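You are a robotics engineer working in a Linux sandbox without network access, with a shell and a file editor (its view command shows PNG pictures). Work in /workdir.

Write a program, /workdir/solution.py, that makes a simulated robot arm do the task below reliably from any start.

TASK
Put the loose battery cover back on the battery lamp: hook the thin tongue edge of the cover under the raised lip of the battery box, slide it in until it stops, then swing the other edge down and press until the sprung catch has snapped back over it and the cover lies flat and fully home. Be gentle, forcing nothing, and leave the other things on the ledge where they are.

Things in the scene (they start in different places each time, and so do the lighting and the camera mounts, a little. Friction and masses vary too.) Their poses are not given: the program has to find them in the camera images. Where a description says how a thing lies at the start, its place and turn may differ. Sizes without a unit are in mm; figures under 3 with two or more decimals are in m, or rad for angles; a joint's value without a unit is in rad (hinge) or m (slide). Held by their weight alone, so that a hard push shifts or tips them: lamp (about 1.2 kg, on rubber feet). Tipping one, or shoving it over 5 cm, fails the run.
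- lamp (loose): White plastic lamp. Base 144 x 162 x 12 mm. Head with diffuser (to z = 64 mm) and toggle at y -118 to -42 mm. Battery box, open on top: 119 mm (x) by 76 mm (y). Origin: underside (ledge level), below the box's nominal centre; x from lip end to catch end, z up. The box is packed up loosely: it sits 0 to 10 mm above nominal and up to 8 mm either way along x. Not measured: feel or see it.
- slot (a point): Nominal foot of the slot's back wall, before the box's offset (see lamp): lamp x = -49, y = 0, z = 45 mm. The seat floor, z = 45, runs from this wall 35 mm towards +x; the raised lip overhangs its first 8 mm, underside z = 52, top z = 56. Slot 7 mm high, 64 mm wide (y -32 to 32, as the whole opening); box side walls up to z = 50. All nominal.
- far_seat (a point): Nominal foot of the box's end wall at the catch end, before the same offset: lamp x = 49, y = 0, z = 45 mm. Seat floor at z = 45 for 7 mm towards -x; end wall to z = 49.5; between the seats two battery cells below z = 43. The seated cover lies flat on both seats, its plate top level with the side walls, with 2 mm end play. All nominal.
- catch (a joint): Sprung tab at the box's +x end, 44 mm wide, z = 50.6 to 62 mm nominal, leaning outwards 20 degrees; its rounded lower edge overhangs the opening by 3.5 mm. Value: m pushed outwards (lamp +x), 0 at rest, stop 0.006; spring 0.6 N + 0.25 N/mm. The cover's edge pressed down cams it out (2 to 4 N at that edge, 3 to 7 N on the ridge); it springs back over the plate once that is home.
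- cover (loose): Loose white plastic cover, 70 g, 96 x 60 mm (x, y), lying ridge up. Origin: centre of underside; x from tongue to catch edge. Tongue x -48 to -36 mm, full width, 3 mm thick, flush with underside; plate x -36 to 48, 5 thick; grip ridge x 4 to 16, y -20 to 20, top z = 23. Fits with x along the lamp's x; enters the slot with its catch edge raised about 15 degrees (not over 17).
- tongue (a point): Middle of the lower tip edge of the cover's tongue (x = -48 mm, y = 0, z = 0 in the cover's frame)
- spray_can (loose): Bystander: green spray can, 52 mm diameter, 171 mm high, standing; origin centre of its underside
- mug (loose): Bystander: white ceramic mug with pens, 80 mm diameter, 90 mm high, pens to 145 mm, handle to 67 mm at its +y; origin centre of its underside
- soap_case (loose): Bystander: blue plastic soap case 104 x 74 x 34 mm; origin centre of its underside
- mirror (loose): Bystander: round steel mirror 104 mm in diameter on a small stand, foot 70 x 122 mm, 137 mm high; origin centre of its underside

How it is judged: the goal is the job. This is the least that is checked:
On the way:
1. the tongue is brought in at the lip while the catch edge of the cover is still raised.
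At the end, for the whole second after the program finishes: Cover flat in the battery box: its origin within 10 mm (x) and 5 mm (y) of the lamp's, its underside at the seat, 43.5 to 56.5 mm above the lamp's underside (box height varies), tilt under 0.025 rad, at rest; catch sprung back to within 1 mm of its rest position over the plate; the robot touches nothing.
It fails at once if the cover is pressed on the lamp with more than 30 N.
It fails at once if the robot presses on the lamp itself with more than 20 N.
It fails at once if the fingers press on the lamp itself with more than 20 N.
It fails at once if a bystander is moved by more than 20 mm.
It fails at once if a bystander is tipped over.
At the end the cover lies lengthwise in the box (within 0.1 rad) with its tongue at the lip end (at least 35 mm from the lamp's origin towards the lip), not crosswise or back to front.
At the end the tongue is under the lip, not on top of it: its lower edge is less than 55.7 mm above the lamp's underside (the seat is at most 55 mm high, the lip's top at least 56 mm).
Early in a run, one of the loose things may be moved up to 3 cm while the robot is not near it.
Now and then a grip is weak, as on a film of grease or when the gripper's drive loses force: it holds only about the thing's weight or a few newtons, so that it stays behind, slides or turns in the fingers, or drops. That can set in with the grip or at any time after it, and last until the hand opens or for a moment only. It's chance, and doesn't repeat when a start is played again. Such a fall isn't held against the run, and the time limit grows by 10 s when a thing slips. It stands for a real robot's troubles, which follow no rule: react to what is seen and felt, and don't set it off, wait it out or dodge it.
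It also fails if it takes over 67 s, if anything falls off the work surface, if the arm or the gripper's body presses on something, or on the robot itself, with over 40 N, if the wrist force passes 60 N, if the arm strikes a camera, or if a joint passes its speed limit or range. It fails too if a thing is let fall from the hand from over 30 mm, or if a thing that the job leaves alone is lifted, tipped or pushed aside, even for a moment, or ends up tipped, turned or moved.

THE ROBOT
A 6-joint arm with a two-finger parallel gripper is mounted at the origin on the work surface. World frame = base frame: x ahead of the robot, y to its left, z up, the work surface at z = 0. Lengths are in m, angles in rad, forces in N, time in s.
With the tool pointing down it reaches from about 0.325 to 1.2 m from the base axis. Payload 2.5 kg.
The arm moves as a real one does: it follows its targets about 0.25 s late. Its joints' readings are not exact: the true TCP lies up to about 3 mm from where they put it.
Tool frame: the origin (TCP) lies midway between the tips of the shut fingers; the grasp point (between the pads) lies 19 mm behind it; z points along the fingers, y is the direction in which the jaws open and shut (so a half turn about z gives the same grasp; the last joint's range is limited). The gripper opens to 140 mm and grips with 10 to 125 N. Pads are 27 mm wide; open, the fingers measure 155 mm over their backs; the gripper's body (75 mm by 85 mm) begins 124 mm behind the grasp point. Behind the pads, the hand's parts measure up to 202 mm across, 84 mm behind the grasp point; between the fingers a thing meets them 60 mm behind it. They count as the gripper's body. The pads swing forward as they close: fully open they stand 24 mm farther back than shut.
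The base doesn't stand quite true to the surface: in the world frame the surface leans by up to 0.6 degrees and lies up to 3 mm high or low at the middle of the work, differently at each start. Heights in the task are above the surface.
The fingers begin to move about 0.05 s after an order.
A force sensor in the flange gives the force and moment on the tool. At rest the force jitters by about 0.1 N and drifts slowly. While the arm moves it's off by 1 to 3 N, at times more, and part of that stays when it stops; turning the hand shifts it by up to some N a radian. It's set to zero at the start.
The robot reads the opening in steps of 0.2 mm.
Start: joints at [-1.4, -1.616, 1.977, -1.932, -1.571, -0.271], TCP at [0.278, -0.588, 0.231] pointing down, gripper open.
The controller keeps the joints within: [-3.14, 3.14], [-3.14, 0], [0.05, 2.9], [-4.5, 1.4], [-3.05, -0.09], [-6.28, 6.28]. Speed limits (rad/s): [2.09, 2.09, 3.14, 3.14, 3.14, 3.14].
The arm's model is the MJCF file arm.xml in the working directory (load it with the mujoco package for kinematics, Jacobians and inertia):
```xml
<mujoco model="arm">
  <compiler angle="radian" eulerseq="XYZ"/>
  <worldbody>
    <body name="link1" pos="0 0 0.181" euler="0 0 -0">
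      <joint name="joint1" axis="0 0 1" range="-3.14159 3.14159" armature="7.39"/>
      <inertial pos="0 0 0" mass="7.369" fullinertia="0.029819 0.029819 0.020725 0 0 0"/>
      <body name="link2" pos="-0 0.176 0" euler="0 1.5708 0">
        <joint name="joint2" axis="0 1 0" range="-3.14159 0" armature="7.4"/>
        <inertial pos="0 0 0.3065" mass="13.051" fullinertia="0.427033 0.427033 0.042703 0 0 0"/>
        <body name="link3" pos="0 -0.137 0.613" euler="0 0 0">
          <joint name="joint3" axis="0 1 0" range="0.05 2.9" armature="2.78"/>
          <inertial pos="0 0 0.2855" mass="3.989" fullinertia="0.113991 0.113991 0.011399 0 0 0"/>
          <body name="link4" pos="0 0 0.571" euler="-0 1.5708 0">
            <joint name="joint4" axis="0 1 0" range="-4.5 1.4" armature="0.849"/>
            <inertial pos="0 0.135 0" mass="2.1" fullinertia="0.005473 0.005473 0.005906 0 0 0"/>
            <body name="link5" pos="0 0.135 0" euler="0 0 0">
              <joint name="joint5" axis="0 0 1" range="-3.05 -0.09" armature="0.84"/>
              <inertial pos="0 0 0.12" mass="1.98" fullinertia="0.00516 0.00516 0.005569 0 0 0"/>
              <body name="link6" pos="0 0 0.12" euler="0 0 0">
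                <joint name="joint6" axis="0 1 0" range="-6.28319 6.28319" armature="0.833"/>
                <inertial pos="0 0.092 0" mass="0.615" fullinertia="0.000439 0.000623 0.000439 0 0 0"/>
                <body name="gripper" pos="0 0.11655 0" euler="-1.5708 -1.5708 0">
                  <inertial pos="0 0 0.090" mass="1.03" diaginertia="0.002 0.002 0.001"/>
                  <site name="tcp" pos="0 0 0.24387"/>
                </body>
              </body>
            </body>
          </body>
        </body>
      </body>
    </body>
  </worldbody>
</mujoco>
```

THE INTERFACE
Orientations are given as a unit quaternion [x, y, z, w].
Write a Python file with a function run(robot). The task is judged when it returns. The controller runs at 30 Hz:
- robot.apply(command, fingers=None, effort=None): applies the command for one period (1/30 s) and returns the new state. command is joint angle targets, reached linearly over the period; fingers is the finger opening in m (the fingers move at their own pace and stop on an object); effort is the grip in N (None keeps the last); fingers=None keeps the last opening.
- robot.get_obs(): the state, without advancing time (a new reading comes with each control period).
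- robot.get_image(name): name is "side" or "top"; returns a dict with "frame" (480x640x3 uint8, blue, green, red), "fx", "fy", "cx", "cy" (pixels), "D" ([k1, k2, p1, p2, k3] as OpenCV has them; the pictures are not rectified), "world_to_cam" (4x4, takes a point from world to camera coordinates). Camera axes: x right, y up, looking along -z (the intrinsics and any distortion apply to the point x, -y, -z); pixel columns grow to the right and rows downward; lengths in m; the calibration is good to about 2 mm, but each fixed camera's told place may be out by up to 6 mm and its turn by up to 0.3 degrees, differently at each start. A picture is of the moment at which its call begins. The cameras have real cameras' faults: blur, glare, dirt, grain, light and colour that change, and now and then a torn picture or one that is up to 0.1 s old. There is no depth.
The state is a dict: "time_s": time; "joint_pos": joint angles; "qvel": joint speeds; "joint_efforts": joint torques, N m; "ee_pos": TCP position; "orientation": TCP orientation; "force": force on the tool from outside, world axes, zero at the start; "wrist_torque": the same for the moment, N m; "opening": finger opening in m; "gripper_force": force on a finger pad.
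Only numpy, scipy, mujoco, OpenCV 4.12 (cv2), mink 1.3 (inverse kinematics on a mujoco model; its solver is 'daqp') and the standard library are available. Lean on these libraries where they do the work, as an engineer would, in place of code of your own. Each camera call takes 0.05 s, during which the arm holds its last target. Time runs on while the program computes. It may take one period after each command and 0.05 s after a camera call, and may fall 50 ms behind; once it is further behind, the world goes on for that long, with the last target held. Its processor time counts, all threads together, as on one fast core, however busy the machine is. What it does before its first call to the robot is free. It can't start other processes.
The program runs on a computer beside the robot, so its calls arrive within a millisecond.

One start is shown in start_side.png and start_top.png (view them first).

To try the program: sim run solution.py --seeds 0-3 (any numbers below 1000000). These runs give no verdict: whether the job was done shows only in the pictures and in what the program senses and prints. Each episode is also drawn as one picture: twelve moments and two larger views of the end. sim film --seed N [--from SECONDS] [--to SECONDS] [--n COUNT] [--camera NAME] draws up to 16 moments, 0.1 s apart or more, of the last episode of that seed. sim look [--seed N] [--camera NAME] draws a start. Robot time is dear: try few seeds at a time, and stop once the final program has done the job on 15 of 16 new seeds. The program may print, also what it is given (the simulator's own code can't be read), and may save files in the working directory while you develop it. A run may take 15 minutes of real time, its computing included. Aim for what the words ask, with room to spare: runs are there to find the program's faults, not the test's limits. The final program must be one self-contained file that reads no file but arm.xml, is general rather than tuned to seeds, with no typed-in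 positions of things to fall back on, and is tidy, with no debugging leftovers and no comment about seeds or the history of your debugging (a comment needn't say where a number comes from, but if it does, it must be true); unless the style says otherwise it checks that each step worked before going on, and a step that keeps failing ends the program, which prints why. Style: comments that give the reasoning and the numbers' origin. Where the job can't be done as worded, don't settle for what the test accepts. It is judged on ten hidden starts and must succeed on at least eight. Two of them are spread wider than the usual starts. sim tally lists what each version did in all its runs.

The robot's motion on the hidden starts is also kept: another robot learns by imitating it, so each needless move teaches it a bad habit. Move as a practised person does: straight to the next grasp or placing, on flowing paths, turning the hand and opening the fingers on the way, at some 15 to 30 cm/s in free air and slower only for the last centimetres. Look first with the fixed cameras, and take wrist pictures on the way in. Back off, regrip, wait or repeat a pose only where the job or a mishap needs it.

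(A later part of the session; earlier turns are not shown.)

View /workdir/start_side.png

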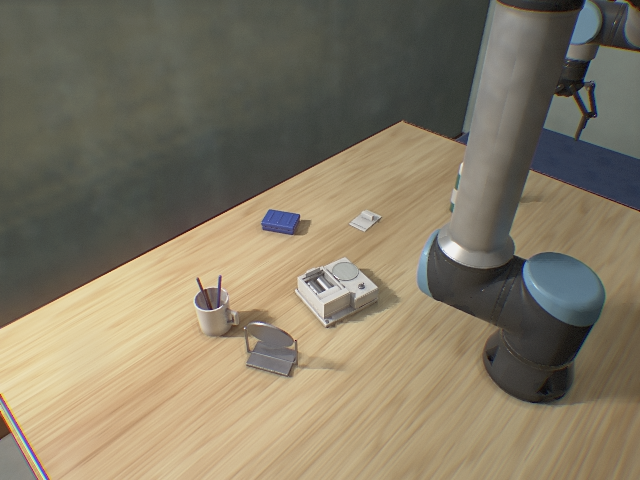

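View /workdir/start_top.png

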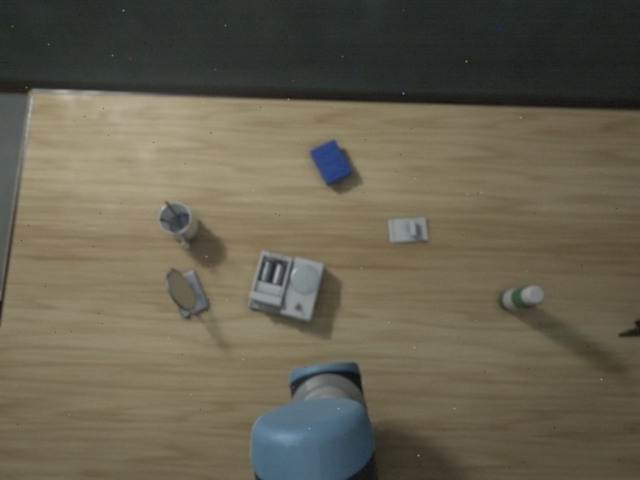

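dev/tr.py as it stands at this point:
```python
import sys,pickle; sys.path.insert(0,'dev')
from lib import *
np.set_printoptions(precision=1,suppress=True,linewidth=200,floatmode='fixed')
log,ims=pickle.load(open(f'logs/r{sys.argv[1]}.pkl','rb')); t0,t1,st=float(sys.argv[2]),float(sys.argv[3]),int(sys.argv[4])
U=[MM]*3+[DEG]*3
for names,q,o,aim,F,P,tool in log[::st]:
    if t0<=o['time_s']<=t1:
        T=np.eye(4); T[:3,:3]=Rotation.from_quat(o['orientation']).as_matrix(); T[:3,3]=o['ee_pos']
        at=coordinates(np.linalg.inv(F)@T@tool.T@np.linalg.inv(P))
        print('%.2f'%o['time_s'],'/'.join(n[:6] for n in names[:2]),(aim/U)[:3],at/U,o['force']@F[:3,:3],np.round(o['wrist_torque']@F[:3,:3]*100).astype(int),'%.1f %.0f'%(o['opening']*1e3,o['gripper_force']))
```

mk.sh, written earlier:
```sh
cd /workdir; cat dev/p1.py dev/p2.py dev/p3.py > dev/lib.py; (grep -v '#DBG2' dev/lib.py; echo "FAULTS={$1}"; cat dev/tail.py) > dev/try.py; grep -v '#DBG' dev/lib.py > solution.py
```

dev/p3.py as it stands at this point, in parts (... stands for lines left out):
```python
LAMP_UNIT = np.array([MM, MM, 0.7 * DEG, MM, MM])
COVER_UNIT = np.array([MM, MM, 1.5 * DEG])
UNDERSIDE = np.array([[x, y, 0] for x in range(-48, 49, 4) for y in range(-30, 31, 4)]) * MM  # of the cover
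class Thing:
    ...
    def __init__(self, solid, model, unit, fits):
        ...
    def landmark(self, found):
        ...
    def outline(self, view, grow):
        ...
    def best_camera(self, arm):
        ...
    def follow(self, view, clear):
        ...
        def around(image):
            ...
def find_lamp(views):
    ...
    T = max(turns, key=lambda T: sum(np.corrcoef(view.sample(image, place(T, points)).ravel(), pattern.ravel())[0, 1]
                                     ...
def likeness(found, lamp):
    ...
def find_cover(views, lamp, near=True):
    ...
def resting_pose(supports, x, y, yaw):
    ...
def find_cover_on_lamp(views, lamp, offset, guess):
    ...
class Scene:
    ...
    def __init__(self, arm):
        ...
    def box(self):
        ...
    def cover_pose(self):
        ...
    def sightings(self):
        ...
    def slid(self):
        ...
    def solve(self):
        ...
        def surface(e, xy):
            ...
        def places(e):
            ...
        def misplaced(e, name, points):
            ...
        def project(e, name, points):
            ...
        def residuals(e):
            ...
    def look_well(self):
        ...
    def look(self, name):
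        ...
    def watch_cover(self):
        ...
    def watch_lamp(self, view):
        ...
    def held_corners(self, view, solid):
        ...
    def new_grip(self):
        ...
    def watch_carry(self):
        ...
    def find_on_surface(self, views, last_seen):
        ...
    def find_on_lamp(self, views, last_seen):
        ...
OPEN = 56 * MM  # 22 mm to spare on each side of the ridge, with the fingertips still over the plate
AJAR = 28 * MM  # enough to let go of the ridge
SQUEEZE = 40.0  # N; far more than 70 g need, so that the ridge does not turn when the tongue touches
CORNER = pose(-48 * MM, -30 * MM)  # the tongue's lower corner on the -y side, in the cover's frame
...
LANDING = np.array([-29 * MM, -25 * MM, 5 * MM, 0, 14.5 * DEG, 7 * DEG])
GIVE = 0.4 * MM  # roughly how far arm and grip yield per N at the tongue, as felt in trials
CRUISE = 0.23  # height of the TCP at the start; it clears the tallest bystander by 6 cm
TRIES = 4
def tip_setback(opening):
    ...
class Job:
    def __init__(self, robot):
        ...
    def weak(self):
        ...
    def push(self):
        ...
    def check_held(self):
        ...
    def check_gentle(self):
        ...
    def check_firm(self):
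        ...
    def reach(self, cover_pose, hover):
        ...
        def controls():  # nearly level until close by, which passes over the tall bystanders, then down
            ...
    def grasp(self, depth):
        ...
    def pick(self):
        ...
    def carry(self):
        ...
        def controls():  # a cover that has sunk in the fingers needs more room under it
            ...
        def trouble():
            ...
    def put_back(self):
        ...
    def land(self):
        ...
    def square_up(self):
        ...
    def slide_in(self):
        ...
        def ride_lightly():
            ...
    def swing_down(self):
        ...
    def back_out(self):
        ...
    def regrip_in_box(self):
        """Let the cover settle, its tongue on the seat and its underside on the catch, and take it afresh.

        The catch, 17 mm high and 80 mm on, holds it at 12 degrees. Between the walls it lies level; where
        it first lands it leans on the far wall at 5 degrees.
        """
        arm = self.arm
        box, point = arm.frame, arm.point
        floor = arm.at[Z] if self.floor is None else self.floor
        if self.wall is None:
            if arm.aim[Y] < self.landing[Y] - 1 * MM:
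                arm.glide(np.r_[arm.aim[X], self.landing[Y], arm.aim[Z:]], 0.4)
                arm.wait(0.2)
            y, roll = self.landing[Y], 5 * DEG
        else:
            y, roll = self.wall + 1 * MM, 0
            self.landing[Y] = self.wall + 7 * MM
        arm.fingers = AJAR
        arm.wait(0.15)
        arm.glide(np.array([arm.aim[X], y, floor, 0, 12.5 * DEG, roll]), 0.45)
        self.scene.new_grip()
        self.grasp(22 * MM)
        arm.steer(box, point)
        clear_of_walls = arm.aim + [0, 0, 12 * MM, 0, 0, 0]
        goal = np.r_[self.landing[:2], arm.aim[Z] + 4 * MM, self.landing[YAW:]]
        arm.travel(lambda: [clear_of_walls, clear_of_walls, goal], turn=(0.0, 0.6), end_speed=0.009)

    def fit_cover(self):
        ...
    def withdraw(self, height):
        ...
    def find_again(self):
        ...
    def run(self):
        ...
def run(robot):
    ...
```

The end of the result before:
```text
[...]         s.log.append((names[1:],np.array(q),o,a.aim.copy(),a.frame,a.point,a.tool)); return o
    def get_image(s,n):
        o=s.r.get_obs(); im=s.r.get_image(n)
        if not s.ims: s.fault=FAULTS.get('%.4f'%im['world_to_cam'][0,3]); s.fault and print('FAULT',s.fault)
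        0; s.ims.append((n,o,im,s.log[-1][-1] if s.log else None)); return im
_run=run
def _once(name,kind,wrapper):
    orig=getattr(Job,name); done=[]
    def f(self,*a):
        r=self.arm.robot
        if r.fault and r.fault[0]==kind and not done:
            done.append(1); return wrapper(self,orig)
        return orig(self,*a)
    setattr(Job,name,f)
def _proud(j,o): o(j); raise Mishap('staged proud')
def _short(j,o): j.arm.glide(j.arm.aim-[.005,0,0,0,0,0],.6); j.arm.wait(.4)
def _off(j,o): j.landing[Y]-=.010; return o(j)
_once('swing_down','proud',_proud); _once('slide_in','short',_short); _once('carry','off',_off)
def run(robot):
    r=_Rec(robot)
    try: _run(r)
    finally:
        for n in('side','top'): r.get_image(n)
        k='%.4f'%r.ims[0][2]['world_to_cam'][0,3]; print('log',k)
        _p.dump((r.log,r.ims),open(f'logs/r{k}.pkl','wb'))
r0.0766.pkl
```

```bash
cd /workdir && sh dev/mk.sh "'0.0766':('weak','square_up',0.6)" && sim run dev/try.py --seeds 300 | grep -v -e follow -e ' cover \[' | cut -c1-170; python dev/tr.py 0.0766 10 19 4
```

```text
seed 300: ran (23.35 s, 0.45 s of it while the program computed)
  peaks (forces smoothed over 0.04 s; joint_speed as a share of its limit): {'wrist_N': 13.34, 'joint_speed': 0.75}
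  printed:
    FAULT ('weak', 'square_up', 0.6)
       touch -5.3
       floor -2.2
    Taking the cover afresh in the box: the grip went weak.
       touch -1.8
       floor -2.5
       wall -32.3
       level 0.4
       stop -48.2
       home 1.0 [-2.   2.4 13.7]
    The cover is home.
    log 0.0766
seed 300 drawn, picture: /workdir/pics/film_96_300.png
1 run
10.08 feel/land [-29.0 -25.1   2.6] [-29.0 -25.0   5.0  -0.0  14.5   7.0] [-1.4  2.8 -0.8] [-35  66 -10] 9.8 41
10.22 feel/land [-29.0 -25.1   1.4] [-29.1 -25.1   3.6  -0.0  14.5   7.0] [-1.4  2.9 -0.3] [-35  67 -11] 9.8 41
10.35 feel/land [-29.0 -25.1   0.2] [-29.1 -25.1   2.3  -0.0  14.5   7.0] [-1.8  2.8 -0.6] [-34  67 -10] 9.8 41
10.48 feel/land [-29.0 -25.1  -1.0] [-29.1 -25.1   1.1  -0.0  14.5   7.0] [-1.7  2.8 -0.4] [-34  67 -10] 9.8 41
10.62 feel/land [-29.0 -25.1  -2.2] [-29.1 -25.1  -0.1  -0.0  14.5   7.0] [-2.0  3.1 -0.6] [-34  66 -10] 9.8 41
10.75 feel/land [-29.0 -25.1  -3.4] [-29.1 -25.1  -1.3  -0.0  14.5   7.0] [-1.7  3.3 -0.3] [-35  67 -10] 9.8 41
10.88 wait/land [-29.0 -25.1  -0.5] [-28.9 -25.1  -2.4   0.0  14.5   7.0] [-2.7  3.3  3.0] [-19  71  -9] 9.8 41
11.02 wait/land [-29.0 -25.1  -0.5] [-28.9 -25.1  -2.3  -0.0  14.5   7.0] [-2.4  3.6  2.0] [-18  80  -9] 9.8 41
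11.15 feel/square [-29.0 -26.0  -0.5] [-29.0 -25.1  -1.3  -0.0  14.5   7.0] [-1.9  3.3 -0.9] [-33  67 -10] 9.8 41
11.28 feel/square [-29.0 -27.2  -0.5] [-29.0 -25.5  -0.8   0.0  14.5   7.0] [-1.4  3.0 -0.5] [-33  66 -10] 9.8 41
11.42 feel/square [-29.0 -28.4  -0.5] [-29.1 -26.4  -0.6  -0.0  14.5   7.0] [-1.3  3.1 -0.9] [-34  66 -11] 9.8 41
11.55 feel/square [-29.0 -29.6  -0.5] [-29.1 -27.5  -0.6  -0.0  14.5   7.0] [-1.3  3.5 -0.7] [-35  66 -11] 9.8 41
11.68 feel/square [-29.0 -30.8  -0.5] [-29.1 -28.7  -0.5  -0.0  14.5   7.0] [-1.7  3.2 -0.7] [-34  66 -11] 9.8 41
11.82 glide/regrip [-29.1 -28.3  -0.5] [-29.1 -29.7  -0.5  -0.0  14.5   7.0] [-1.9  3.0 -0.5] [-39  67 -12] 9.8 7
11.95 glide/regrip [-29.1 -26.5  -0.5] [-29.1 -29.1  -0.5  -0.0  14.5   7.0] [-1.9  3.1 -0.3] [-36  67 -12] 9.8 7
12.08 glide/regrip [-29.1 -25.1  -0.5] [-29.1 -27.7  -0.5  -0.0  14.5   7.0] [-1.7  2.8 -0.8] [-34  67 -10] 9.8 7
12.22 wait/regrip [-29.1 -25.0  -0.5] [-29.1 -26.2  -0.5  -0.0  14.5   7.0] [-2.2  2.8 -0.2] [-34  67 -10] 9.8 7
12.35 wait/regrip [-29.1 -25.0  -0.5] [-29.1 -25.4  -0.5  -0.0  14.5   7.0] [-2.0  2.7 -0.6] [-34  66 -10] 9.8 41
12.48 glide/regrip [-29.1 -25.0  -0.5] [-29.1 -25.1  -0.5  -0.0  14.5   7.0] [-2.0  2.7  0.5] [-31  60 -10] 27.8 0
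12.62 glide/regrip [-29.1 -25.0  -0.8] [-29.1 -25.1  -0.5  -0.0  14.5   7.0] [-2.5  2.6  0.3] [-31  60 -10] 28.0 0
12.75 glide/regrip [-29.1 -25.0  -1.2] [-29.1 -25.0  -0.7  -0.0  14.2   6.7] [-2.1  2.6  0.5] [-31  60 -11] 28.0 0
12.88 glide/regrip [-29.1 -25.0  -1.5] [-29.1 -25.0  -0.9  -0.0  13.6   6.1] [-2.0  3.0  0.4] [-28  57 -10] 28.0 0
13.02 feel/grasp [-0.0  0.0 -0.4] [-0.1  0.0  1.0  0.0  0.5  0.5] [-1.6  3.5  0.4] [-25  51 -10] 28.0 0
13.15 feel/grasp [-0.0  0.0 -0.9] [0.0 0.0 0.2 0.0 0.2 0.2] [-1.5  3.6  0.0] [-25  51 -10] 28.0 0
13.28 feel/grasp [-0.0  0.0 -1.5] [ 0.0  0.0 -0.5  0.0  0.1  0.1] [-1.5  3.2  0.6] [-25  52 -10] 28.0 0
13.42 feel/grasp [-0.0  0.0 -2.0] [ 0.0 -0.0 -1.0  0.0  0.0  0.0] [-1.6  3.0  1.3] [-36  63  -9] 28.0 0
13.55 feel/grasp [-0.0  0.0 -2.5] [ 0.0 -0.0 -1.6  0.0  0.0  0.0] [-2.1  3.1  1.5] [-38  66 -10] 28.0 0
13.68 wait/grasp [-0.0  0.0  0.3] [ 0.1 -0.1 -2.0  0.0  0.0 -0.0] [-2.2  3.6  4.5] [-23  75 -12] 28.0 2
13.82 wait/grasp [-0.0  0.0  0.3] [ 0.0 -0.0 -1.2 -0.0  0.0 -0.0] [-2.1  3.6  0.9] [-25  65 -12] 25.7 0
13.95 wait/grasp [-0.0  0.0  0.3] [ 0.2 -0.1 -0.1  0.0  0.0 -0.0] [-1.8  3.5  3.9] [ -4  72 -13] 10.0 40
14.08 wait/grasp [-0.0  0.0  0.3] [ 0.2 -0.1  0.3  0.0  0.0 -0.0] [-1.2  3.6  2.9] [-16  56 -12] 10.0 40
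14.22 travel/regrip [-29.1 -25.0   5.1] [-29.0 -25.1  -0.9  -0.0  12.5   5.0] [-1.6  3.2  1.5] [-23  50 -13] 10.0 39
14.35 travel/regrip [-29.1 -25.0   8.3] [-29.2 -24.9   1.8   0.0  12.8   5.3] [-1.7  3.6 -1.2] [-24  57 -10] 9.8 39
14.48 travel/regrip [-29.0 -25.0   5.0] [-29.2 -25.0   5.2   0.0  13.6   6.1] [-1.6  2.9 -0.3] [-31  63 -10] 9.8 39
14.62 travel/regrip [-29.0 -25.0   3.1] [-29.1 -25.0   5.5  -0.0  14.2   6.7] [-1.5  3.2 -0.4] [-33  66 -11] 9.8 39
14.75 feel/land [-29.0 -25.0   1.9] [-29.1 -25.0   4.2  -0.0  14.4   6.9] [-2.0  3.1 -0.8] [-34  65 -11] 9.8 39
14.88 feel/land [-29.0 -25.0   0.7] [-29.1 -25.0   2.9  -0.0  14.5   7.0] [-1.6  3.3 -0.6] [-33  66 -11] 9.8 39
15.02 feel/land [-29.0 -25.0  -0.5] [-29.1 -25.0   1.6  -0.0  14.5   7.0] [-1.8  3.0 -0.5] [-34  66 -10] 9.8 39
15.15 feel/land [-29.0 -25.0  -1.7] [-29.1 -25.0   0.4  -0.0  14.5   7.0] [-2.0  2.8 -0.6] [-33  66 -10] 9.8 39
15.28 feel/land [-29.0 -25.0  -2.9] [-29.1 -25.0  -0.8  -0.0  14.5   7.0] [-1.9  3.5 -0.3] [-34  67 -11] 9.8 39
15.42 feel/land [-29.0 -25.0  -4.1] [-29.1 -25.0  -2.0  -0.0  14.5   7.0] [-1.6  3.2  0.1] [-28  66 -11] 9.8 39
15.55 wait/land [-29.0 -25.0  -0.9] [-28.9 -25.0  -3.0  -0.0  14.5   7.0] [-1.6  3.6  3.1] [ 9 68 -6] 9.8 40
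15.68 wait/land [-29.0 -25.0  -0.9] [-29.0 -25.0  -2.4  -0.0  14.5   7.0] [-1.8  3.4  0.6] [-18  71  -8] 9.8 39
15.82 feel/square [-29.0 -26.2  -0.9] [-29.1 -25.0  -1.5  -0.0  14.5   7.0] [-1.6  3.4 -0.5] [-33  66 -11] 9.8 39
15.95 feel/square [-29.0 -27.4  -0.9] [-29.1 -25.6  -1.1   0.0  14.5   7.0] [-1.6  3.4 -0.3] [-34  67 -11] 9.8 39
16.08 feel/square [-29.0 -28.6  -0.9] [-29.1 -26.6  -1.0  -0.0  14.5   7.0] [-1.5  3.2 -0.5] [-34  66 -11] 9.8 39
16.22 feel/square [-29.0 -29.8  -0.9] [-29.1 -27.7  -0.9  -0.0  14.5   7.0] [-1.9  3.5 -0.9] [-34  66 -12] 9.8 39
16.35 feel/square [-29.0 -31.0  -0.9] [-29.1 -28.8  -0.9  -0.0  14.5   7.0] [-1.6  3.4 -0.5] [-35  66 -11] 9.8 39
16.48 feel/square [-29.0 -32.2  -0.9] [-29.1 -30.0  -0.9  -0.0  14.5   7.0] [-1.4  2.8 -0.3] [-34  67 -11] 9.8 39
16.62 feel/square [-29.0 -33.4  -0.9] [-29.1 -31.2  -0.9  -0.0  14.5   7.0] [-1.7  2.8 -0.8] [-34  67 -10] 9.8 39
16.75 feel/square [-29.0 -34.6  -0.9] [-29.1 -32.3  -1.0  -0.0  14.5   7.0] [-1.0  5.4 -0.5] [53 48 -2] 9.8 39
16.88 feel/square [-29.0 -30.3  -0.9] [-29.1 -32.5  -1.0  -0.0  14.5   7.0] [-1.1  5.7 -0.5] [64 50 -3] 9.8 39
17.02 feel/square [-29.0 -30.3  -0.9] [-29.1 -31.5  -0.9  -0.0  14.5   6.3] [-1.7  3.2 -0.3] [-32  67 -11] 9.8 39
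17.15 feel/square [-29.0 -30.3  -0.9] [-29.1 -30.7  -1.0   0.0  14.5   5.2] [-1.6  2.5 -0.3] [-27  66 -11] 9.8 39
17.28 feel/square [-29.0 -30.3  -0.9] [-29.1 -30.4  -1.0   0.0  14.5   4.0] [-1.7  3.3 -0.5] [-20  66 -11] 9.8 39
17.42 feel/square [-29.0 -30.3  -0.9] [-29.1 -30.3  -1.0   0.0  14.5   2.7] [-1.2  3.6 -1.2] [-15  66 -10] 9.8 39
17.55 feel/square [-29.0 -30.3  -0.9] [-29.1 -30.3  -1.0   0.0  14.5   1.4] [-1.7  3.3 -0.7] [ -8  66 -11] 9.8 39
17.68 glide/square [-29.1 -30.3  -0.9] [-29.1 -30.3  -1.0   0.0  14.5   0.0] [-2.2  3.7  2.5] [13 87 -9] 9.8 40
17.82 glide/square [-31.1 -30.3  -1.2] [-29.2 -30.2  -1.0   0.0  14.5   0.1] [-1.5  2.9  2.0] [-13  57 -11] 9.8 39
17.95 feel/slide_ [-32.5 -30.3  -1.4] [-30.1 -30.3  -1.1   0.0  14.5   1.2] [-0.8  2.7 -0.5] [-10  66 -10] 9.8 39
18.08 feel/slide_ [-34.3 -30.3  -1.4] [-31.5 -30.3  -1.3  -0.0  14.5   1.7] [-0.9  3.0 -1.1] [-11  65 -12] 9.8 39
18.22 feel/slide_ [-36.2 -30.3  -1.4] [-33.1 -30.3  -1.4  -0.0  14.5   1.9] [-1.5  3.5 -0.9] [-10  66 -12] 9.8 39
18.35 feel/slide_ [-38.1 -30.3  -1.4] [-34.9 -30.3  -1.4  -0.0  14.5   1.9] [-1.7  3.4 -0.7] [-10  66 -11] 9.8 39
18.48 feel/slide_ [-39.9 -30.3  -1.4] [-36.7 -30.3  -1.4  -0.0  14.5   2.0] [-1.6  3.2 -1.0] [-10  66 -11] 9.8 39
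18.62 feel/slide_ [-41.8 -30.3  -1.4] [-38.6 -30.3  -1.4  -0.0  14.5   2.0] [-1.7  3.2 -1.1] [-10  65 -11] 9.8 39
18.75 feel/slide_ [-43.7 -30.3  -1.4] [-40.4 -30.3  -1.4  -0.0  14.5   2.0] [-1.2  3.2 -0.8] [-12  66 -10] 9.8 39
18.88 feel/slide_ [-45.5 -30.3  -1.4] [-42.3 -30.3  -1.4  -0.0  14.5   2.0] [-1.3  3.4 -0.6] [-11  67 -10] 9.8 39
```

```bash
cd /workdir && python - <<'E'
def sub(f,a,b):
    s=open(f).read(); assert s.count(a)==1,(f,a,s.count(a)); open(f,'w').write(s.replace(a,b))
sub('dev/p3.py','''        it first lands it leans on the far wall at 5 degrees.''','''        it first lands it rocks on the far wall between 0 and 5 degrees, so the hand takes the middle.''')
sub('dev/p3.py','y, roll = self.landing[Y], 5 * DEG','y, roll = self.landing[Y], 2.5 * DEG')
sub('dev/p3.py','TRIES = 4\n','TRIES = 6  # a fresh try in the box takes about 5 s, so six fit in the time allowed\n')
E
sh dev/mk.sh "'0.0766':('weak','square_up',0.6),'0.0954':('weak','land',0.1)" && for s in 300 2; do sim run dev/try.py --seeds $s | grep -v -e follow -e ' cover \[' | cut -c1-170; done
```

```text
seed 300: ran (24.5 s, 0.45 s of it while the program computed)
  peaks (forces smoothed over 0.04 s; joint_speed as a share of its limit): {'wrist_N': 26.72, 'joint_speed': 0.75}
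  printed:
    FAULT ('weak', 'square_up', 0.6)
       touch -5.3
       floor -2.1
    Taking the cover afresh in the box: the grip went weak.
       touch -0.4
       floor -3.5
       wall -32.0
       level 0.0
       stop -48.1
    The cover is home.
    log 0.0766
seed 300 drawn, picture: /workdir/pics/film_97_300.png
1 run
seed 2: ran (21.03 s, 0.48 s of it while the program computed)
  peaks (forces smoothed over 0.04 s; joint_speed as a share of its limit): {'wrist_N': 13.83, 'joint_speed': 0.32}
  printed:
    FAULT ('weak', 'land', 0.1)
       touch -6.2
       floor -0.2
    Taking the cover afresh in the box: the grip went weak.
       touch 0.4
       floor -1.5
       wall -32.1
       level 0.4
       stop -51.0
       home 1.1 [-2.7 -1.3 13.7]
    The cover is home.
    log 0.0954
seed 2 drawn, picture: /workdir/pics/film_98_2.png
1 run
```

```bash
cd /workdir && python dev/tr.py 0.0766 12.3 15.9 3;  python dev/tr.py 0.0766 17.2 24 3 | cut -c1-150; echo; python dev/tr.py 0.0954 10 21 4 | grep -e grasp -e swing -e regrip
```

```text
12.33 wait/regrip [-29.1 -25.0  -0.4] [-29.1 -25.5  -0.5  -0.0  14.5   7.0] [-1.9  2.9 -0.4] [-33  66 -10] 9.8 7
12.43 wait/regrip [-29.1 -25.0  -0.4] [-29.1 -25.2  -0.5  -0.0  14.5   7.0] [-2.2  2.7  0.1] [-30  59 -10] 19.8 0
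12.53 glide/regrip [-29.1 -25.0  -0.5] [-29.1 -25.1  -0.4  -0.0  14.5   7.0] [-2.3  2.6  0.4] [-30  60  -9] 28.0 0
12.63 glide/regrip [-29.1 -25.0  -0.7] [-29.1 -25.1  -0.4  -0.0  14.5   6.9] [-2.4  2.8  0.7] [-33  61 -10] 28.0 0
12.73 glide/regrip [-29.1 -25.0  -1.0] [-29.1 -25.1  -0.5  -0.0  14.3   6.5] [-2.2  2.7  0.6] [-33  60 -12] 28.0 0
12.83 glide/regrip [-29.1 -25.0  -1.3] [-29.2 -25.1  -0.8  -0.0  13.9   5.7] [-2.2  2.5  0.3] [-28  58 -11] 28.0 0
12.93 glide/regrip [-29.1 -25.0  -1.4] [-29.2 -25.1  -1.1   0.0  13.4   4.6] [-2.4  3.3 -0.0] [-20  54 -11] 28.0 0
13.03 feel/grasp [ 0.0  0.0 -0.4] [-0.2 -0.1  1.3  0.0  0.5  1.2] [-1.4  3.4  0.6] [-17  52 -10] 28.0 0
13.13 feel/grasp [ 0.0  0.0 -0.8] [-0.1  0.0  0.5  0.0  0.2  0.6] [-1.5  3.5  0.3] [-15  52 -10] 28.0 0
13.23 feel/grasp [ 0.0  0.0 -1.2] [-0.0  0.0 -0.1  0.0  0.1  0.3] [-1.9  3.4  1.4] [-26  63 -11] 28.0 0
13.33 wait/grasp [0.0 0.0 1.7] [ 0.1 -0.0 -0.5  0.0  0.1  0.1] [-2.2  3.4  3.8] [-15  76 -11] 28.0 2
13.43 wait/grasp [0.0 0.0 1.7] [ 0.1 -0.0 -0.4  0.0  0.0  0.0] [-2.0  3.4  1.8] [-18  72 -11] 28.0 1
13.53 wait/grasp [0.0 0.0 1.7] [0.0 0.0 0.5 0.0 0.0 0.0] [-2.0  3.6  0.7] [-15  51 -11] 18.0 0
13.63 wait/grasp [0.0 0.0 1.7] [ 0.2 -0.0  1.3  0.0  0.0  0.0] [-1.6  4.4  3.5] [ 20  61 -17] 10.0 40
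13.73 wait/grasp [0.0 0.0 1.7] [ 0.2 -0.0  1.6  0.0  0.0 -0.0] [-1.2  4.0  2.5] [  9  46 -16] 10.0 40
13.83 travel/regrip [-29.4 -25.1   2.5] [-29.3 -25.1   0.3   0.0  12.5   2.5] [-1.7  4.1  1.7] [  9  41 -13] 10.0 40
13.93 travel/regrip [-29.4 -25.1   7.6] [-29.4 -25.1   0.9  -0.0  12.5   2.6] [-1.8  3.9 -0.3] [ -9  43 -12] 10.0 39
14.03 travel/regrip [-29.4 -25.1   9.6] [-29.6 -24.9   3.0   0.0  12.8   3.2] [-1.1  4.1 -0.9] [-11  57 -11] 9.8 39
14.13 travel/regrip [-29.2 -25.0   8.3] [-29.6 -24.9   5.8   0.0  13.3   4.4] [-1.8  3.5 -0.4] [-21  60 -12] 9.8 39
14.23 travel/regrip [-29.1 -25.0   6.1] [-29.5 -25.1   7.4   0.0  13.8   5.6] [-2.1  2.7 -0.2] [-31  64 -12] 9.8 39
14.33 travel/regrip [-29.0 -25.0   4.7] [-29.4 -25.1   7.3   0.0  14.2   6.3] [-1.6  2.8 -0.4] [-34  66 -12] 9.8 39
14.43 feel/land [-29.0 -25.0   4.0] [-29.3 -25.1   6.3  -0.0  14.3   6.7] [-1.7  3.3 -0.9] [-34  67 -12] 9.8 39
14.53 feel/land [-29.0 -25.0   3.1] [-29.2 -25.0   5.2  -0.0  14.4   6.9] [-1.5  3.4 -0.4] [-35  68 -11] 9.8 39
14.63 feel/land [-29.0 -25.0   2.2] [-29.1 -25.0   4.3  -0.0  14.5   6.9] [-1.7  3.1 -0.5] [-34  68 -11] 9.8 39
14.73 feel/land [-29.0 -25.0   1.3] [-29.1 -25.0   3.3  -0.0  14.5   7.0] [-1.5  3.5 -0.6] [-34  66 -12] 9.8 39
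14.83 feel/land [-29.0 -25.0   0.4] [-29.1 -25.0   2.4  -0.0  14.5   7.0] [-1.5  3.2 -0.8] [-34  66 -11] 9.8 39
14.93 feel/land [-29.0 -25.0  -0.5] [-29.1 -25.0   1.5  -0.0  14.5   7.0] [-1.6  3.1 -0.2] [-35  66 -12] 9.8 39
15.03 feel/land [-29.0 -25.0  -1.4] [-29.1 -25.0   0.6  -0.0  14.5   7.0] [-1.9  3.1 -0.7] [-34  67 -10] 9.8 39
15.13 feel/land [-29.0 -25.0  -2.3] [-29.1 -25.0  -0.3  -0.0  14.5   7.0] [-1.8  2.8 -0.7] [-35  67 -10] 9.8 39
15.23 feel/land [-29.0 -25.0  -3.2] [-29.1 -25.0  -1.2  -0.0  14.5   7.0] [-1.8  3.0 -0.8] [-34  67 -11] 9.8 39
15.33 feel/land [-29.0 -25.0  -4.1] [-29.1 -25.0  -2.1  -0.0  14.5   7.0] [-1.6  3.5 -0.4] [-34  67 -10] 9.8 39
15.43 feel/land [-29.0 -25.0  -5.0] [-29.1 -25.0  -3.0  -0.0  14.5   7.0] [-1.5  3.4 -0.3] [-34  67 -11] 9.8 39
15.53 wait/land [-29.0 -25.0  -1.9] [-29.0 -25.0  -3.8  -0.0  14.5   7.0] [-1.8  3.5  1.8] [-7 68 -8] 10.0 39
15.63 wait/land [-29.0 -25.0  -1.9] [-29.0 -25.0  -4.0  -0.0  14.5   7.0] [-2.1  3.2  1.5] [-5 70 -8] 10.0 40
15.73 feel/square [-29.0 -25.3  -1.9] [-29.0 -25.0  -3.1  -0.0  14.5   7.0] [-1.8  3.5 -0.3] [-33  67 -10] 9.8 39
15.83 feel/square [-29.0 -26.2  -1.9] [-29.1 -25.0  -2.5  -0.0  14.5   7.0] [-1.8  3.1 -0.4] [-33  67 -11] 9.8 39
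17.23 feel/square [-29.0 -30.0  -1.9] [-29.1 -30.2  -2.0   0.0  14.5   4.3] [-1.8  3.5 -0.7] [-22  65 -12] 9.8 39
17.33 feel/square [-29.0 -30.0  -1.9] [-29.1 -30.0  -2.0   0.0  14.5   3.3] [-1.3  3.6 -0.9] [-18  67 -12] 9.8 39
17.43 feel/square [-29.0 -30.0  -1.9] [-29.1 -30.0  -2.0   0.0  14.5   2.4] [-1.1  3.5 -0.9] [-12  66 -11] 9.8 39
17.53 feel/square [-29.0 -30.0  -1.9] [-29.1 -30.0  -2.0   0.0  14.5   1.4] [-1.7  3.2 -1.0] [ -9  66 -11] 9.8 39
17.63 feel/square [-29.0 -30.0  -1.9] [-29.1 -30.0  -2.0   0.0  14.5   0.4] [-1.7  3.2  0.8] [ 2 77 -8] 9.8 39
17.73 glide/square [-29.5 -30.0  -1.9] [-29.0 -30.0  -1.9   0.0  14.5  -0.6] [-2.8  5.1  5.5] [49 88  0] 10.0 41
17.83 glide/square [-31.1 -30.0  -2.2] [-29.1 -29.9  -2.0   0.0  14.5  -0.3] [-2.1  3.0  2.7] [ -8  71 -10] 9.8 40
17.93 glide/square [-32.0 -30.0  -2.4] [-29.8 -30.0  -2.1   0.0  14.5   0.6] [-0.9  3.1  0.1] [ -6  58 -10] 9.8 39
18.03 feel/slide_ [-33.4 -30.0  -2.4] [-30.8 -30.0  -2.3   0.0  14.5   1.1] [-1.3  3.4 -0.8] [-10  66 -13] 9.8 39
18.13 feel/slide_ [-34.8 -30.0  -2.4] [-31.9 -30.0  -2.3  -0.0  14.5   1.4] [-1.2  3.3 -1.0] [-10  65 -12] 9.8 39
18.23 feel/slide_ [-36.2 -30.0  -2.4] [-33.1 -30.0  -2.4  -0.0  14.5   1.5] [-1.5  3.5 -0.7] [-10  66 -12] 9.8 39
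18.33 feel/slide_ [-37.6 -30.0  -2.4] [-34.4 -30.0  -2.4  -0.0  14.5   1.6] [-1.8  3.1 -0.7] [ -9  66 -10] 9.8 39
18.43 feel/slide_ [-39.0 -30.0  -2.4] [-35.8 -30.0  -2.4  -0.0  14.5   1.6] [-1.5  3.2 -0.5] [ -9  67 -10] 9.8 39
18.53 feel/slide_ [-40.4 -30.0  -2.4] [-37.2 -29.9  -2.4  -0.0  14.5   1.6] [-1.6  3.2 -0.8] [ -9  66 -11] 9.8 39
18.63 feel/slide_ [-41.8 -30.0  -2.4] [-38.6 -29.9  -2.4  -0.0  14.5   1.6] [-1.5  3.4 -0.9] [ -9  66 -11] 9.8 39
18.73 feel/slide_ [-43.2 -30.0  -2.4] [-40.0 -29.9  -2.4  -0.0  14.5   1.6] [-1.0  3.5 -0.9] [ -9  67 -11] 9.8 39
18.83 feel/slide_ [-44.6 -30.0  -2.4] [-41.4 -29.9  -2.4  -0.0  14.5   1.6] [-1.2  3.4 -0.8] [-10  67 -11] 9.8 39
18.93 feel/slide_ [-46.0 -30.0  -2.4] [-42.8 -29.9  -2.4  -0.0  14.5   1.6] [-1.6  3.2 -0.7] [ -9  68 -11] 9.8 39
19.03 feel/slide_ [-47.4 -30.0  -2.4] [-44.2 -29.9  -2.4  -0.0  14.5   1.6] [-1.3  3.3 -0.6] [-10  67 -12] 9.8 39
19.13 feel/slide_ [-48.8 -30.0  -2.4] [-45.6 -29.9  -2.4  -0.0  14.5   1.6] [-1.5  3.0 -0.5] [-10  67 -12] 9.8 39
19.23 feel/slide_ [-50.2 -30.0  -2.4] [-47.0 -29.9  -2.4  -0.0  14.5   1.6] [-1.1  3.3 -0.3] [ -9  67 -12] 9.8 39
19.33 feel/slide_ [-51.6 -30.0  -2.4] [-48.1 -30.0  -2.2   0.0  14.5   1.6] [ 2.8  3.1 -1.0] [-17 -92 -22] 9.8 39
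19.43 swing_/f [-47.9 -30.0  -2.4] [-48.9 -30.1  -1.9   0.0  14.6   1.6] [ 4.4  3.4 -0.9] [ -13 -157  -23] 9.8 39
19.53 swing_/f [-47.7 -30.0  -2.4] [-48.7 -30.1  -2.0   0.0  14.5   1.6] [ 2.2  3.3 -0.0] [-11 -72 -19] 9.8 39
19.63 swing_/f [-47.7 -30.0  -2.4] [-48.4 -30.0  -2.2  -0.0  14.1   1.6] [-0.6  3.6 -0.2] [-12  19 -15] 9.8 39
19.73 swing_/f [-47.7 -30.0  -2.4] [-48.2 -30.0  -2.4  -0.0  13.4   1.6] [-1.5  3.8 -0.3] [ -9  60 -12] 9.8 39
19.83 swing_/f [-47.7 -29.9  -2.4] [-48.0 -29.9  -2.4  -0.0  12.4   1.7] [-1.9  3.7 -0.5] [ -9  63 -10] 9.8 39
19.93 swing_/f [-47.8 -29.9  -2.4] [-47.9 -29.9  -2.5  -0.0  11.2   1.7] [-1.7  3.6 -0.3] [ -9  56 -12] 9.8 39
20.03 swing_/f [-47.8 -29.9  -2.4] [-47.9 -29.9  -2.5  -0.0   9.9   1.7] [-1.3  3.5 -0.1] [ -9  51 -11] 9.8 39
20.13 swing_/f [-47.8 -29.9  -2.4] [-47.9 -29.9  -2.5  -0.0   8.5   1.7] [-1.9  3.3  0.8] [ -9  55 -11] 9.8 39
20.23 swing_/f [-47.9 -29.9  -2.4] [-47.9 -29.9  -2.4  -0.0   7.1   1.7] [-2.1  3.6  0.8] [ -9  57 -11] 9.8 39
20.33 swing_/f [-48.0 -29.9  -2.4] [-47.9 -29.9  -2.4  -0.0   5.7   1.7] [-2.6  3.4  1.2] [-12  60 -12] 9.8 39
20.43 swing_/f [-48.0 -29.9  -2.4] [-48.0 -29.9  -2.5  -0.0   4.3   1.7] [-2.2  3.4  1.3] [-14  54 -12] 9.8 39
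20.53 swing_/f [-48.1 -29.9  -2.4] [-48.0 -29.9  -2.4  -0.0   3.1   1.7] [-1.7  3.3  0.7] [-14  47 -11] 9.8 39
20.63 swing_/f [-48.2 -29.9  -2.4] [-48.1 -29.9  -2.5  -0.0   2.0   1.7] [-1.8  3.2 -0.4] [-14  40 -11] 9.8 39
20.73 swing_/f [-48.2 -29.9  -2.4] [-47.9 -29.9  -2.3  -0.0   1.1   1.7] [-2.4  4.5  6.9] [64 40 -9] 9.8 40
20.83 swing_/f [-48.3 -29.8  -2.3] [-47.6 -30.0  -1.9  -0.0   0.5   1.6] [-3.6  5.6 15.1] [119  90  -7] 9.8 41
20.93 back_o/fit_co [-47.6 -30.0  -1.9] [-47.2 -30.2  -1.6   0.0   0.1   1.6] [-3.3  5.4 16.5] [112  88  -7] 9.8 41
21.03 back_o/fit_co [-47.6 -30.0  -1.9] [-47.1 -30.2  -1.5   0.0   0.3   1.6] [-2.6  3.8  9.8] [40 43 -5] 9.8 40
21.13 back_o/fit_co [-47.6 -30.0  -1.9] [-47.3 -30.2  -1.6  -0.0   0.6   1.6] [-1.8  2.9  5.0] [-9 17 -8] 9.8 40
21.23 back_o/fit_co [-47.6 -30.0  -1.9] [-47.4 -30.1  -1.7  -0.0   1.0   1.6] [-1.0  2.7  2.4] [-32  11 -12] 9.8 39
21.33 back_o/fit_co [-47.6 -30.0  -1.9] [-47.5 -30.1  -1.8  -0.0   1.3   1.6] [-0.4  3.0 -0.1] [-15   1 -11] 9.8 39
21.43 back_o/fit_co [-47.6 -30.0  -1.9] [-47.7 -30.0  -1.9  -0.0   1.6   1.6] [-0.4  3.7 -2.0] [-17   2 -11] 9.8 39
21.53 back_o/fit_co [-47.6 -30.0  -1.9] [-47.8 -29.9  -2.0  -0.0   1.8   1.6] [-0.3  3.3 -3.3] [-23   1 -13] 9.8 39
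21.63 wait/back_o [-47.6 -30.0  -2.4] [-47.9 -29.9  -2.1  -0.0   2.1   1.6] [-0.2  2.8 -5.1] [-38  -2 -15] 9.8 39
21.73 wait/back_o [-47.6 -30.0  -2.4] [-48.0 -29.8  -2.3  -0.0   1.4   1.7] [-0.7  4.2  1.0] [  5  15 -10] 9.8 39
21.83 wait/back_o [-47.6 -30.0  -2.4] [-47.3 -30.1  -1.9  -0.0   0.6   1.6] [-2.9  5.1 11.6] [84 67 -8] 9.8 40
21.93 wait/back_o [-47.6 -30.0  -2.4] [-46.8 -30.3  -1.6  -0.0   0.1   1.6] [-6.0  6.5 20.2] [148 162  -6] 9.8 41
22.03 wait/back_o [-47.6 -30.0  -2.4] [-46.6 -30.3  -1.5   0.0  -0.2   1.6] [-7.5  7.6 24.7] [184 221  -6] 9.8 41
22.13 wait/withdr [ 474.7 -143.0   54.0] [ 475.5 -143.5   54.1  -12.4   -0.3    1.6] [-8.6  5.7  6.6] [ 87 304  -6] 12.1 5
22.23 glide/withdr [ 474.7 -143.0   54.6] [ 474.7 -143.0   53.5  -12.4   -0.4    1.6] [0.1 3.6 0.5] [-12   2 -10] 27.8 0
22.33 glide/withdr [ 474.7 -143.0   61.6] [ 474.7 -143.0   53.9  -12.4   -0.5    1.6] [0.2 3.6 0.2] [-13   2 -10] 28.0 0
22.43 glide/withdr [ 474.7 -143.0   74.3] [ 474.6 -142.9   56.1  -12.4   -0.5    1.6] [ 0.1  3.6 -0.7] [-12   1  -9] 28.0 0
22.53 glide/withdr [ 474.7 -143.0   89.1] [ 474.6 -142.9   62.4  -12.4   -0.5    1.6] [-0.3  3.0 -0.9] [-12   0 -10] 28.0 0
22.63 glide/withdr [ 474.7 -143.0  102.9] [ 474.7 -143.0   72.6  -12.4   -0.5    1.6] [-0.3  3.5  0.4] [-12   0 -10] 28.0 0
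22.73 glide/withdr [ 474.7 -143.0  112.2] [ 474.9 -143.1   85.0  -12.4   -0.5    1.6] [0.3 2.8 0.2] [-12   1 -10] 28.0 0
22.83 wait/withdr [ 474.7 -143.0  114.2] [ 475.0 -143.2   97.0  -12.4   -0.5    1.6] [0.1 2.8 0.7] [-12   0 -10] 28.0 0
22.93 wait/withdr [ 474.7 -143.0  114.2] [ 475.1 -143.3  105.7  -12.4   -0.5    1.6] [0.1 3.4 0.5] [-11   0 -10] 28.0 0
23.03 wait/withdr [ 474.7 -143.0  114.2] [ 475.0 -143.2  110.3  -12.4   -0.5    1.6] [-0.4  3.8  0.9] [-12   1 -10] 28.0 0

10.07 glide/regrip [-28.6 -25.4   1.4] [-28.7 -25.5  -0.5   0.0  14.5   7.0] [-4.7  1.7 -0.2] [-33  54   1] 27.8 0
10.20 glide/regrip [-28.6 -25.3   1.1] [-28.6 -25.4   0.6  -0.0  14.5   6.9] [-4.7  1.6 -0.1] [-35  54   2] 28.0 0
10.33 glide/regrip [-28.6 -25.1   0.7] [-28.7 -25.4   0.9  -0.0  14.2   6.3] [-4.6  1.8 -0.4] [-33  54   1] 28.0 0
10.47 glide/regrip [-28.6 -25.0   0.4] [-28.6 -25.3   0.8  -0.0  13.6   5.0] [-4.9  1.8 -0.4] [-24  50   1] 28.0 0
10.60 feel/grasp [ 0.0 -0.0 -0.4] [ 0.0 -0.2  1.5  0.0  0.5  1.2] [-4.6  2.2  0.7] [-14  47   3] 28.0 0
10.73 feel/grasp [ 0.0 -0.0 -0.9] [ 0.1 -0.0  0.4  0.0  0.2  0.4] [-4.6  2.3  2.7] [-29  53   4] 28.0 1
10.87 wait/grasp [ 0.0 -0.0  2.5] [0.2 0.1 0.3 0.0 0.1 0.2] [-4.5  1.8  2.1] [-25  52   4] 28.0 1
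11.00 wait/grasp [ 0.0 -0.0  2.5] [0.0 0.0 1.5 0.0 0.0 0.1] [-5.2  1.0  4.1] [-29  99   4] 10.3 30
11.13 wait/grasp [ 0.0 -0.0  2.5] [ 0.2  0.1  2.3 -0.0  0.0  0.0] [-3.6  1.8  2.1] [-18  41   3] 9.8 41
11.27 travel/regrip [-29.1 -25.1   5.2] [-29.0 -25.0   2.9  -0.0  12.5   2.5] [-3.7  1.8  0.9] [-16  31   1] 9.8 40
11.40 travel/regrip [-29.1 -25.1  11.1] [-29.1 -25.1   4.0  -0.0  12.6   2.7] [-4.1  2.6 -1.3] [-9 50  3] 9.8 40
11.53 travel/regrip [-29.1 -25.1  11.9] [-29.2 -25.1   7.6   0.0  13.1   3.9] [-4.4  2.4 -1.4] [-18  53   3] 9.8 40
11.67 travel/regrip [-29.0 -25.0   8.7] [-29.2 -25.1  10.1  -0.0  13.8   5.6] [-4.5  1.8 -1.0] [-32  57   2] 9.8 40
11.80 travel/regrip [-29.0 -25.0   6.9] [-29.1 -25.1   9.6  -0.0  14.2   6.5] [-4.7  2.2 -0.5] [-35  59   2] 9.8 40
17.13 swing_/f [-50.8 -30.1  -0.3] [-51.8 -30.1   0.0  -0.0  14.5   2.0] [ 0.1  1.6 -1.1] [ -30 -106   -7] 9.8 40
17.27 swing_/f [-50.7 -30.1  -0.3] [-51.4 -30.1  -0.2  -0.0  14.2   2.0] [-3.2  2.2 -1.0] [-13   9   0] 9.8 40
17.40 swing_/f [-50.7 -30.1  -0.3] [-51.1 -30.1  -0.4   0.0  13.4   2.0] [-5.0  2.3 -0.8] [-10  58   3] 9.8 40
17.53 swing_/f [-50.8 -30.1  -0.3] [-50.9 -30.1  -0.4   0.0  12.1   2.0] [-4.6  2.5 -0.6] [-11  52   3] 9.8 40
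17.67 swing_/f [-50.8 -30.1  -0.3] [-50.8 -30.1  -0.5   0.0  10.4   2.0] [-4.9  2.0 -0.5] [-10  45   3] 9.8 40
17.80 swing_/f [-50.9 -30.1  -0.3] [-50.8 -30.1  -0.5   0.0   8.5   2.0] [-5.3  1.8  0.9] [-12  48   2] 9.8 40
17.93 swing_/f [-51.0 -30.1  -0.3] [-50.9 -30.1  -0.5   0.0   6.6   2.0] [-5.7  1.8  1.0] [-15  54   3] 9.8 40
18.07 swing_/f [-51.1 -30.2  -0.3] [-51.0 -30.1  -0.5   0.0   4.8   2.0] [-5.3  2.1  1.0] [-12  52   1] 9.8 40
18.20 swing_/f [-51.2 -30.2  -0.3] [-51.1 -30.2  -0.5   0.0   3.1   2.0] [-5.3  2.3  1.1] [-11  46   3] 9.8 40
18.33 swing_/f [-51.3 -30.1  -0.3] [-51.3 -30.2  -0.5   0.0   1.7   2.0] [-4.8  2.6 -0.5] [-9 15  3] 9.8 40
18.47 swing_/f [-51.4 -30.1  -0.3] [-50.9 -30.0  -0.1   0.0   0.7   2.0] [-6.5  1.6  9.2] [-25  47   4] 9.8 41
18.60 wait/swing_ [-51.5 -30.1  -0.3] [-50.6 -29.8   0.3   0.0   0.0   2.0] [-7.1  0.8 13.4] [-49  63   6] 9.8 41
```

```bash
cd /workdir && grep -n -A48 "def swing_down" dev/p3.py
```

```text
596:    def swing_down(self):
597-        """Pivot about the tongue, and press until the cover lies on both seats."""
598-        arm = self.arm
599-        self.zero[:2] = arm.force_before()[:2]
600-        pitch, hover = arm.aim[PITCH], arm.aim[Z]
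601-        for u in np.linspace(0, 1, 45):
602-            # Half a degree past level makes up for the surface's lean, so the catch edge gets its share.
603-            arm.aim[PITCH] = pitch + (-0.5 * DEG - pitch) * np.sin(u * np.pi / 2) ** 1.5
604-            # Give way sideways, keep 1 N against the back of the slot, and rise if the load passes 7 N.
605-            arm.aim[:3] += (self.push - [1, 0, 7]) * GIVE * PERIOD
606-            arm.aim[Z] = max(arm.aim[Z], hover)
607-            arm.step()
608-            self.check_gentle()
609-            if self.push[Z] > 9 and arm.at[PITCH] > 3 * DEG:
610-                raise Mishap("the cover came down on top of the catch or a wall")
611-        # The catch needs up to 7 N on the ridge; with the arm's lag the press ends at about 10 N.
612-        while self.push[Z] < 7:
613-            if arm.aim[Z] < self.floor - 5 * MM:
614-                raise Mishap("the cover found no seat")
615-            arm.aim[Z] -= 0.0015 * PERIOD
616-            arm.step()
617-        arm.wait(0.1)
618-        # With its far edge on a wall or the catch, the ridge (58 mm from the tongue) is over 2.5 mm too high.
619-        proud = arm.at[Z] + 58 * MM * np.sin(arm.at[PITCH]) - self.floor
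620-        print('   home', round(proud / MM, 1), np.round(self.push, 1))  #DBG
621-        if proud > 1.5 * MM:
622-            raise Mishap("the cover stands proud")
623-
624-    def back_out(self):
625-        """Raise the catch edge and draw the tongue out. False if the catch holds on: the cover is home."""
626-        arm = self.arm
627-        while arm.aim[PITCH] < LANDING[PITCH]:
628-            turn = (3 if arm.aim[PITCH] < 3 * DEG else 15) * DEG * PERIOD  # slowly while the catch may hold
629-            arm.aim[PITCH] += turn
630-            # A tongue that has been levered up comes down first, or the lip would hold on instead.
631-            arm.aim[Z] = max(self.floor + 1 * MM, arm.aim[Z] - 60 * MM * turn)
632-            arm.step()
633-            if self.push[Z] < -2.5 and arm.at[PITCH] < 3 * DEG:
634-                arm.aim[[Z, PITCH]] = self.floor + 0.5 * MM, -0.5 * DEG
635-                arm.wait(0.5)
636-                return False
637-        arm.glide(np.r_[LANDING[X], arm.aim[Y:]], 0.7)
638-        return True
639-
640-    def regrip_in_box(self):
641-        """Let the cover settle, its tongue on the seat and its underside on the catch, and take it afresh.
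642-
643-        The catch, 17 mm high and 80 mm on, holds it at 12 degrees. Between the walls it lies level; where
644-        it first lands it rocks on the far wall between 0 and 5 degrees, so the hand takes the middle.
```

```bash
cd /workdir && python - <<'E'
s=open('dev/p3.py').read()
a=s.index("        pitch, hover = arm.aim[PITCH], arm.aim[Z]\n"); b=s.index("        arm.wait(0.1)\n        # With its far edge")
s=s[:a]+'''        rate, hover = 0.0, arm.aim[Z]
        # The catch needs up to 7 N on the ridge; with the arm's lag the press ends at about 10 N.
        while self.push[Z] < 7 or arm.at[PITCH] > 3 * DEG:
            # Half a degree past level makes up for the surface's lean, so the catch edge gets its share.
            if arm.aim[PITCH] > -0.5 * DEG:
                # The end is slow: a cover taken afresh in the box may lie flat a degree or two early.
                rate = min(rate + 60 * DEG * PERIOD, 15 * DEG, 3 * DEG + max(arm.aim[PITCH] - 1.5 * DEG, 0) / 0.25)
                arm.aim[PITCH] -= rate * PERIOD
                # Give way sideways, keep 1 N against the back of the slot, and rise if the load passes 7 N.
                arm.aim[:3] += (self.push - [1, 0, 7]) * GIVE * PERIOD
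                arm.aim[Z] = max(arm.aim[Z], hover)
            elif arm.aim[Z] > self.floor - 5 * MM:
                arm.aim[Z] -= 0.0015 * PERIOD
            else:
                raise Mishap("the cover found no seat")
            arm.step()
            self.check_gentle()
            if self.push[Z] > 9 and arm.at[PITCH] > 3 * DEG:
                raise Mishap("the cover came down on top of the catch or a wall")
        arm.aim[PITCH] = arm.at[PITCH]
'''+s[b:]
def sub(a,b):
    global s
    assert s.count(a)==1,a; s=s.replace(a,b)
sub('''                arm.aim[[Z, PITCH]] = self.floor + 0.5 * MM, -0.5 * DEG
                arm.wait(0.5)
''','''                arm.aim[PITCH] = arm.at[PITCH] - 0.5 * DEG  # about enough to take the pull off again
                arm.wait(0.4)
''')
sub('''        The catch, 17 mm high and 80 mm on, holds it at 12 degrees. Between the walls it lies level; where
        it first lands it rocks on the far wall between 0 and 5 degrees, so the hand takes the middle.
''','''        Between the walls it lies level, and the catch, 17 mm high and 80 mm on, holds it at 12 degrees.
        Where it first lands it rocks on the far wall, between a roll of 5 degrees and none with the whole
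        tongue 5 mm up, so there the hand takes a pose midway.
''')
sub("            y, roll = self.landing[Y], 2.5 * DEG\n","            settled = self.landing[Y], floor + 2.5 * MM, 0, 11 * DEG, 2.5 * DEG\n")
sub("            y, roll = self.wall + 1 * MM, 0\n","            settled = self.wall + 1 * MM, floor, 0, 12.5 * DEG, 0\n")
sub("arm.glide(np.array([arm.aim[X], y, floor, 0, 12.5 * DEG, roll]), 0.45)","arm.glide(np.r_[arm.aim[X], settled], 0.45)")
open('dev/p3.py','w').write(s)
E
sh dev/mk.sh "'0.0766':('weak','square_up',0.6),'0.0954':('weak','land',0.1),'0.0551':('proud','x',0),'0.0158':('short','x',0)" && for s in 300 2-4; do sim run dev/try.py --seeds $s | grep -v -e follow -e ' cover \[' -e drawn | cut -c1-170; done
```

```text
seed 300: ran (29.99 s, 0.46 s of it while the program computed)
  peaks (forces smoothed over 0.04 s; joint_speed as a share of its limit): {'wrist_N': 10.74, 'joint_speed': 0.75}
  printed:
    FAULT ('weak', 'square_up', 0.6)
       touch -5.3
    The grip is failing: setting the cover down to take it afresh.
       touch -9.3
       floor -2.2
    Taking the cover afresh in the box: the grip went weak.
       touch -1.8
       floor -3.1
       wall -32.0
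       level 0.0
       stop -48.2
       home 0.7 [0.2 1.1 8.8]
    The cover is home.
    log 0.0766
1 run
seed 2: ran (22.03 s, 0.48 s of it while the program computed)
  peaks (forces smoothed over 0.04 s; joint_speed as a share of its limit): {'wrist_N': 8.62, 'joint_speed': 0.32}
  printed:
    FAULT ('weak', 'land', 0.1)
       touch -6.2
       floor -0.3
    Taking the cover afresh in the box: the grip went weak.
       touch -1.0
       floor -0.6
       wall -32.1
       level 0.4
       stop -51.8
       home 0.2 [-1.6 -0.8  8.5]
    The cover is home.
    log 0.0954
seed 3: ran (19.69 s, 0.44 s of it while the program computed)
  peaks (forces smoothed over 0.04 s; joint_speed as a share of its limit): {'wrist_N': 11.47, 'joint_speed': 0.38}
  printed:
    FAULT ('proud', 'x', 0)
       touch -6.9
       floor -2.4
       wall -32.8
       level -1.0
       stop -49.6
       home 0.2 [-2.9  1.8 10.1]
    The cover is home.
    log 0.0551
seed 4: ran (25.75 s, 0.45 s of it while the program computed)
  peaks (forces smoothed over 0.04 s; joint_speed as a share of its limit): {'wrist_N': 15.23, 'joint_speed': 0.45}
  printed:
    FAULT ('short', 'x', 0)
       touch -1.7
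       floor 0.3
       wall -32.4
       level -2.0
    Taking the cover afresh in the box: the cover came down on top of the catch or a wall.
       touch -1.5
       floor -0.2
       wall -33.7
       level -1.0
       stop -50.0
       home 0.1 [-0.6 -0.7  9.1]
    The cover is home.
    log 0.0158
3 run
```

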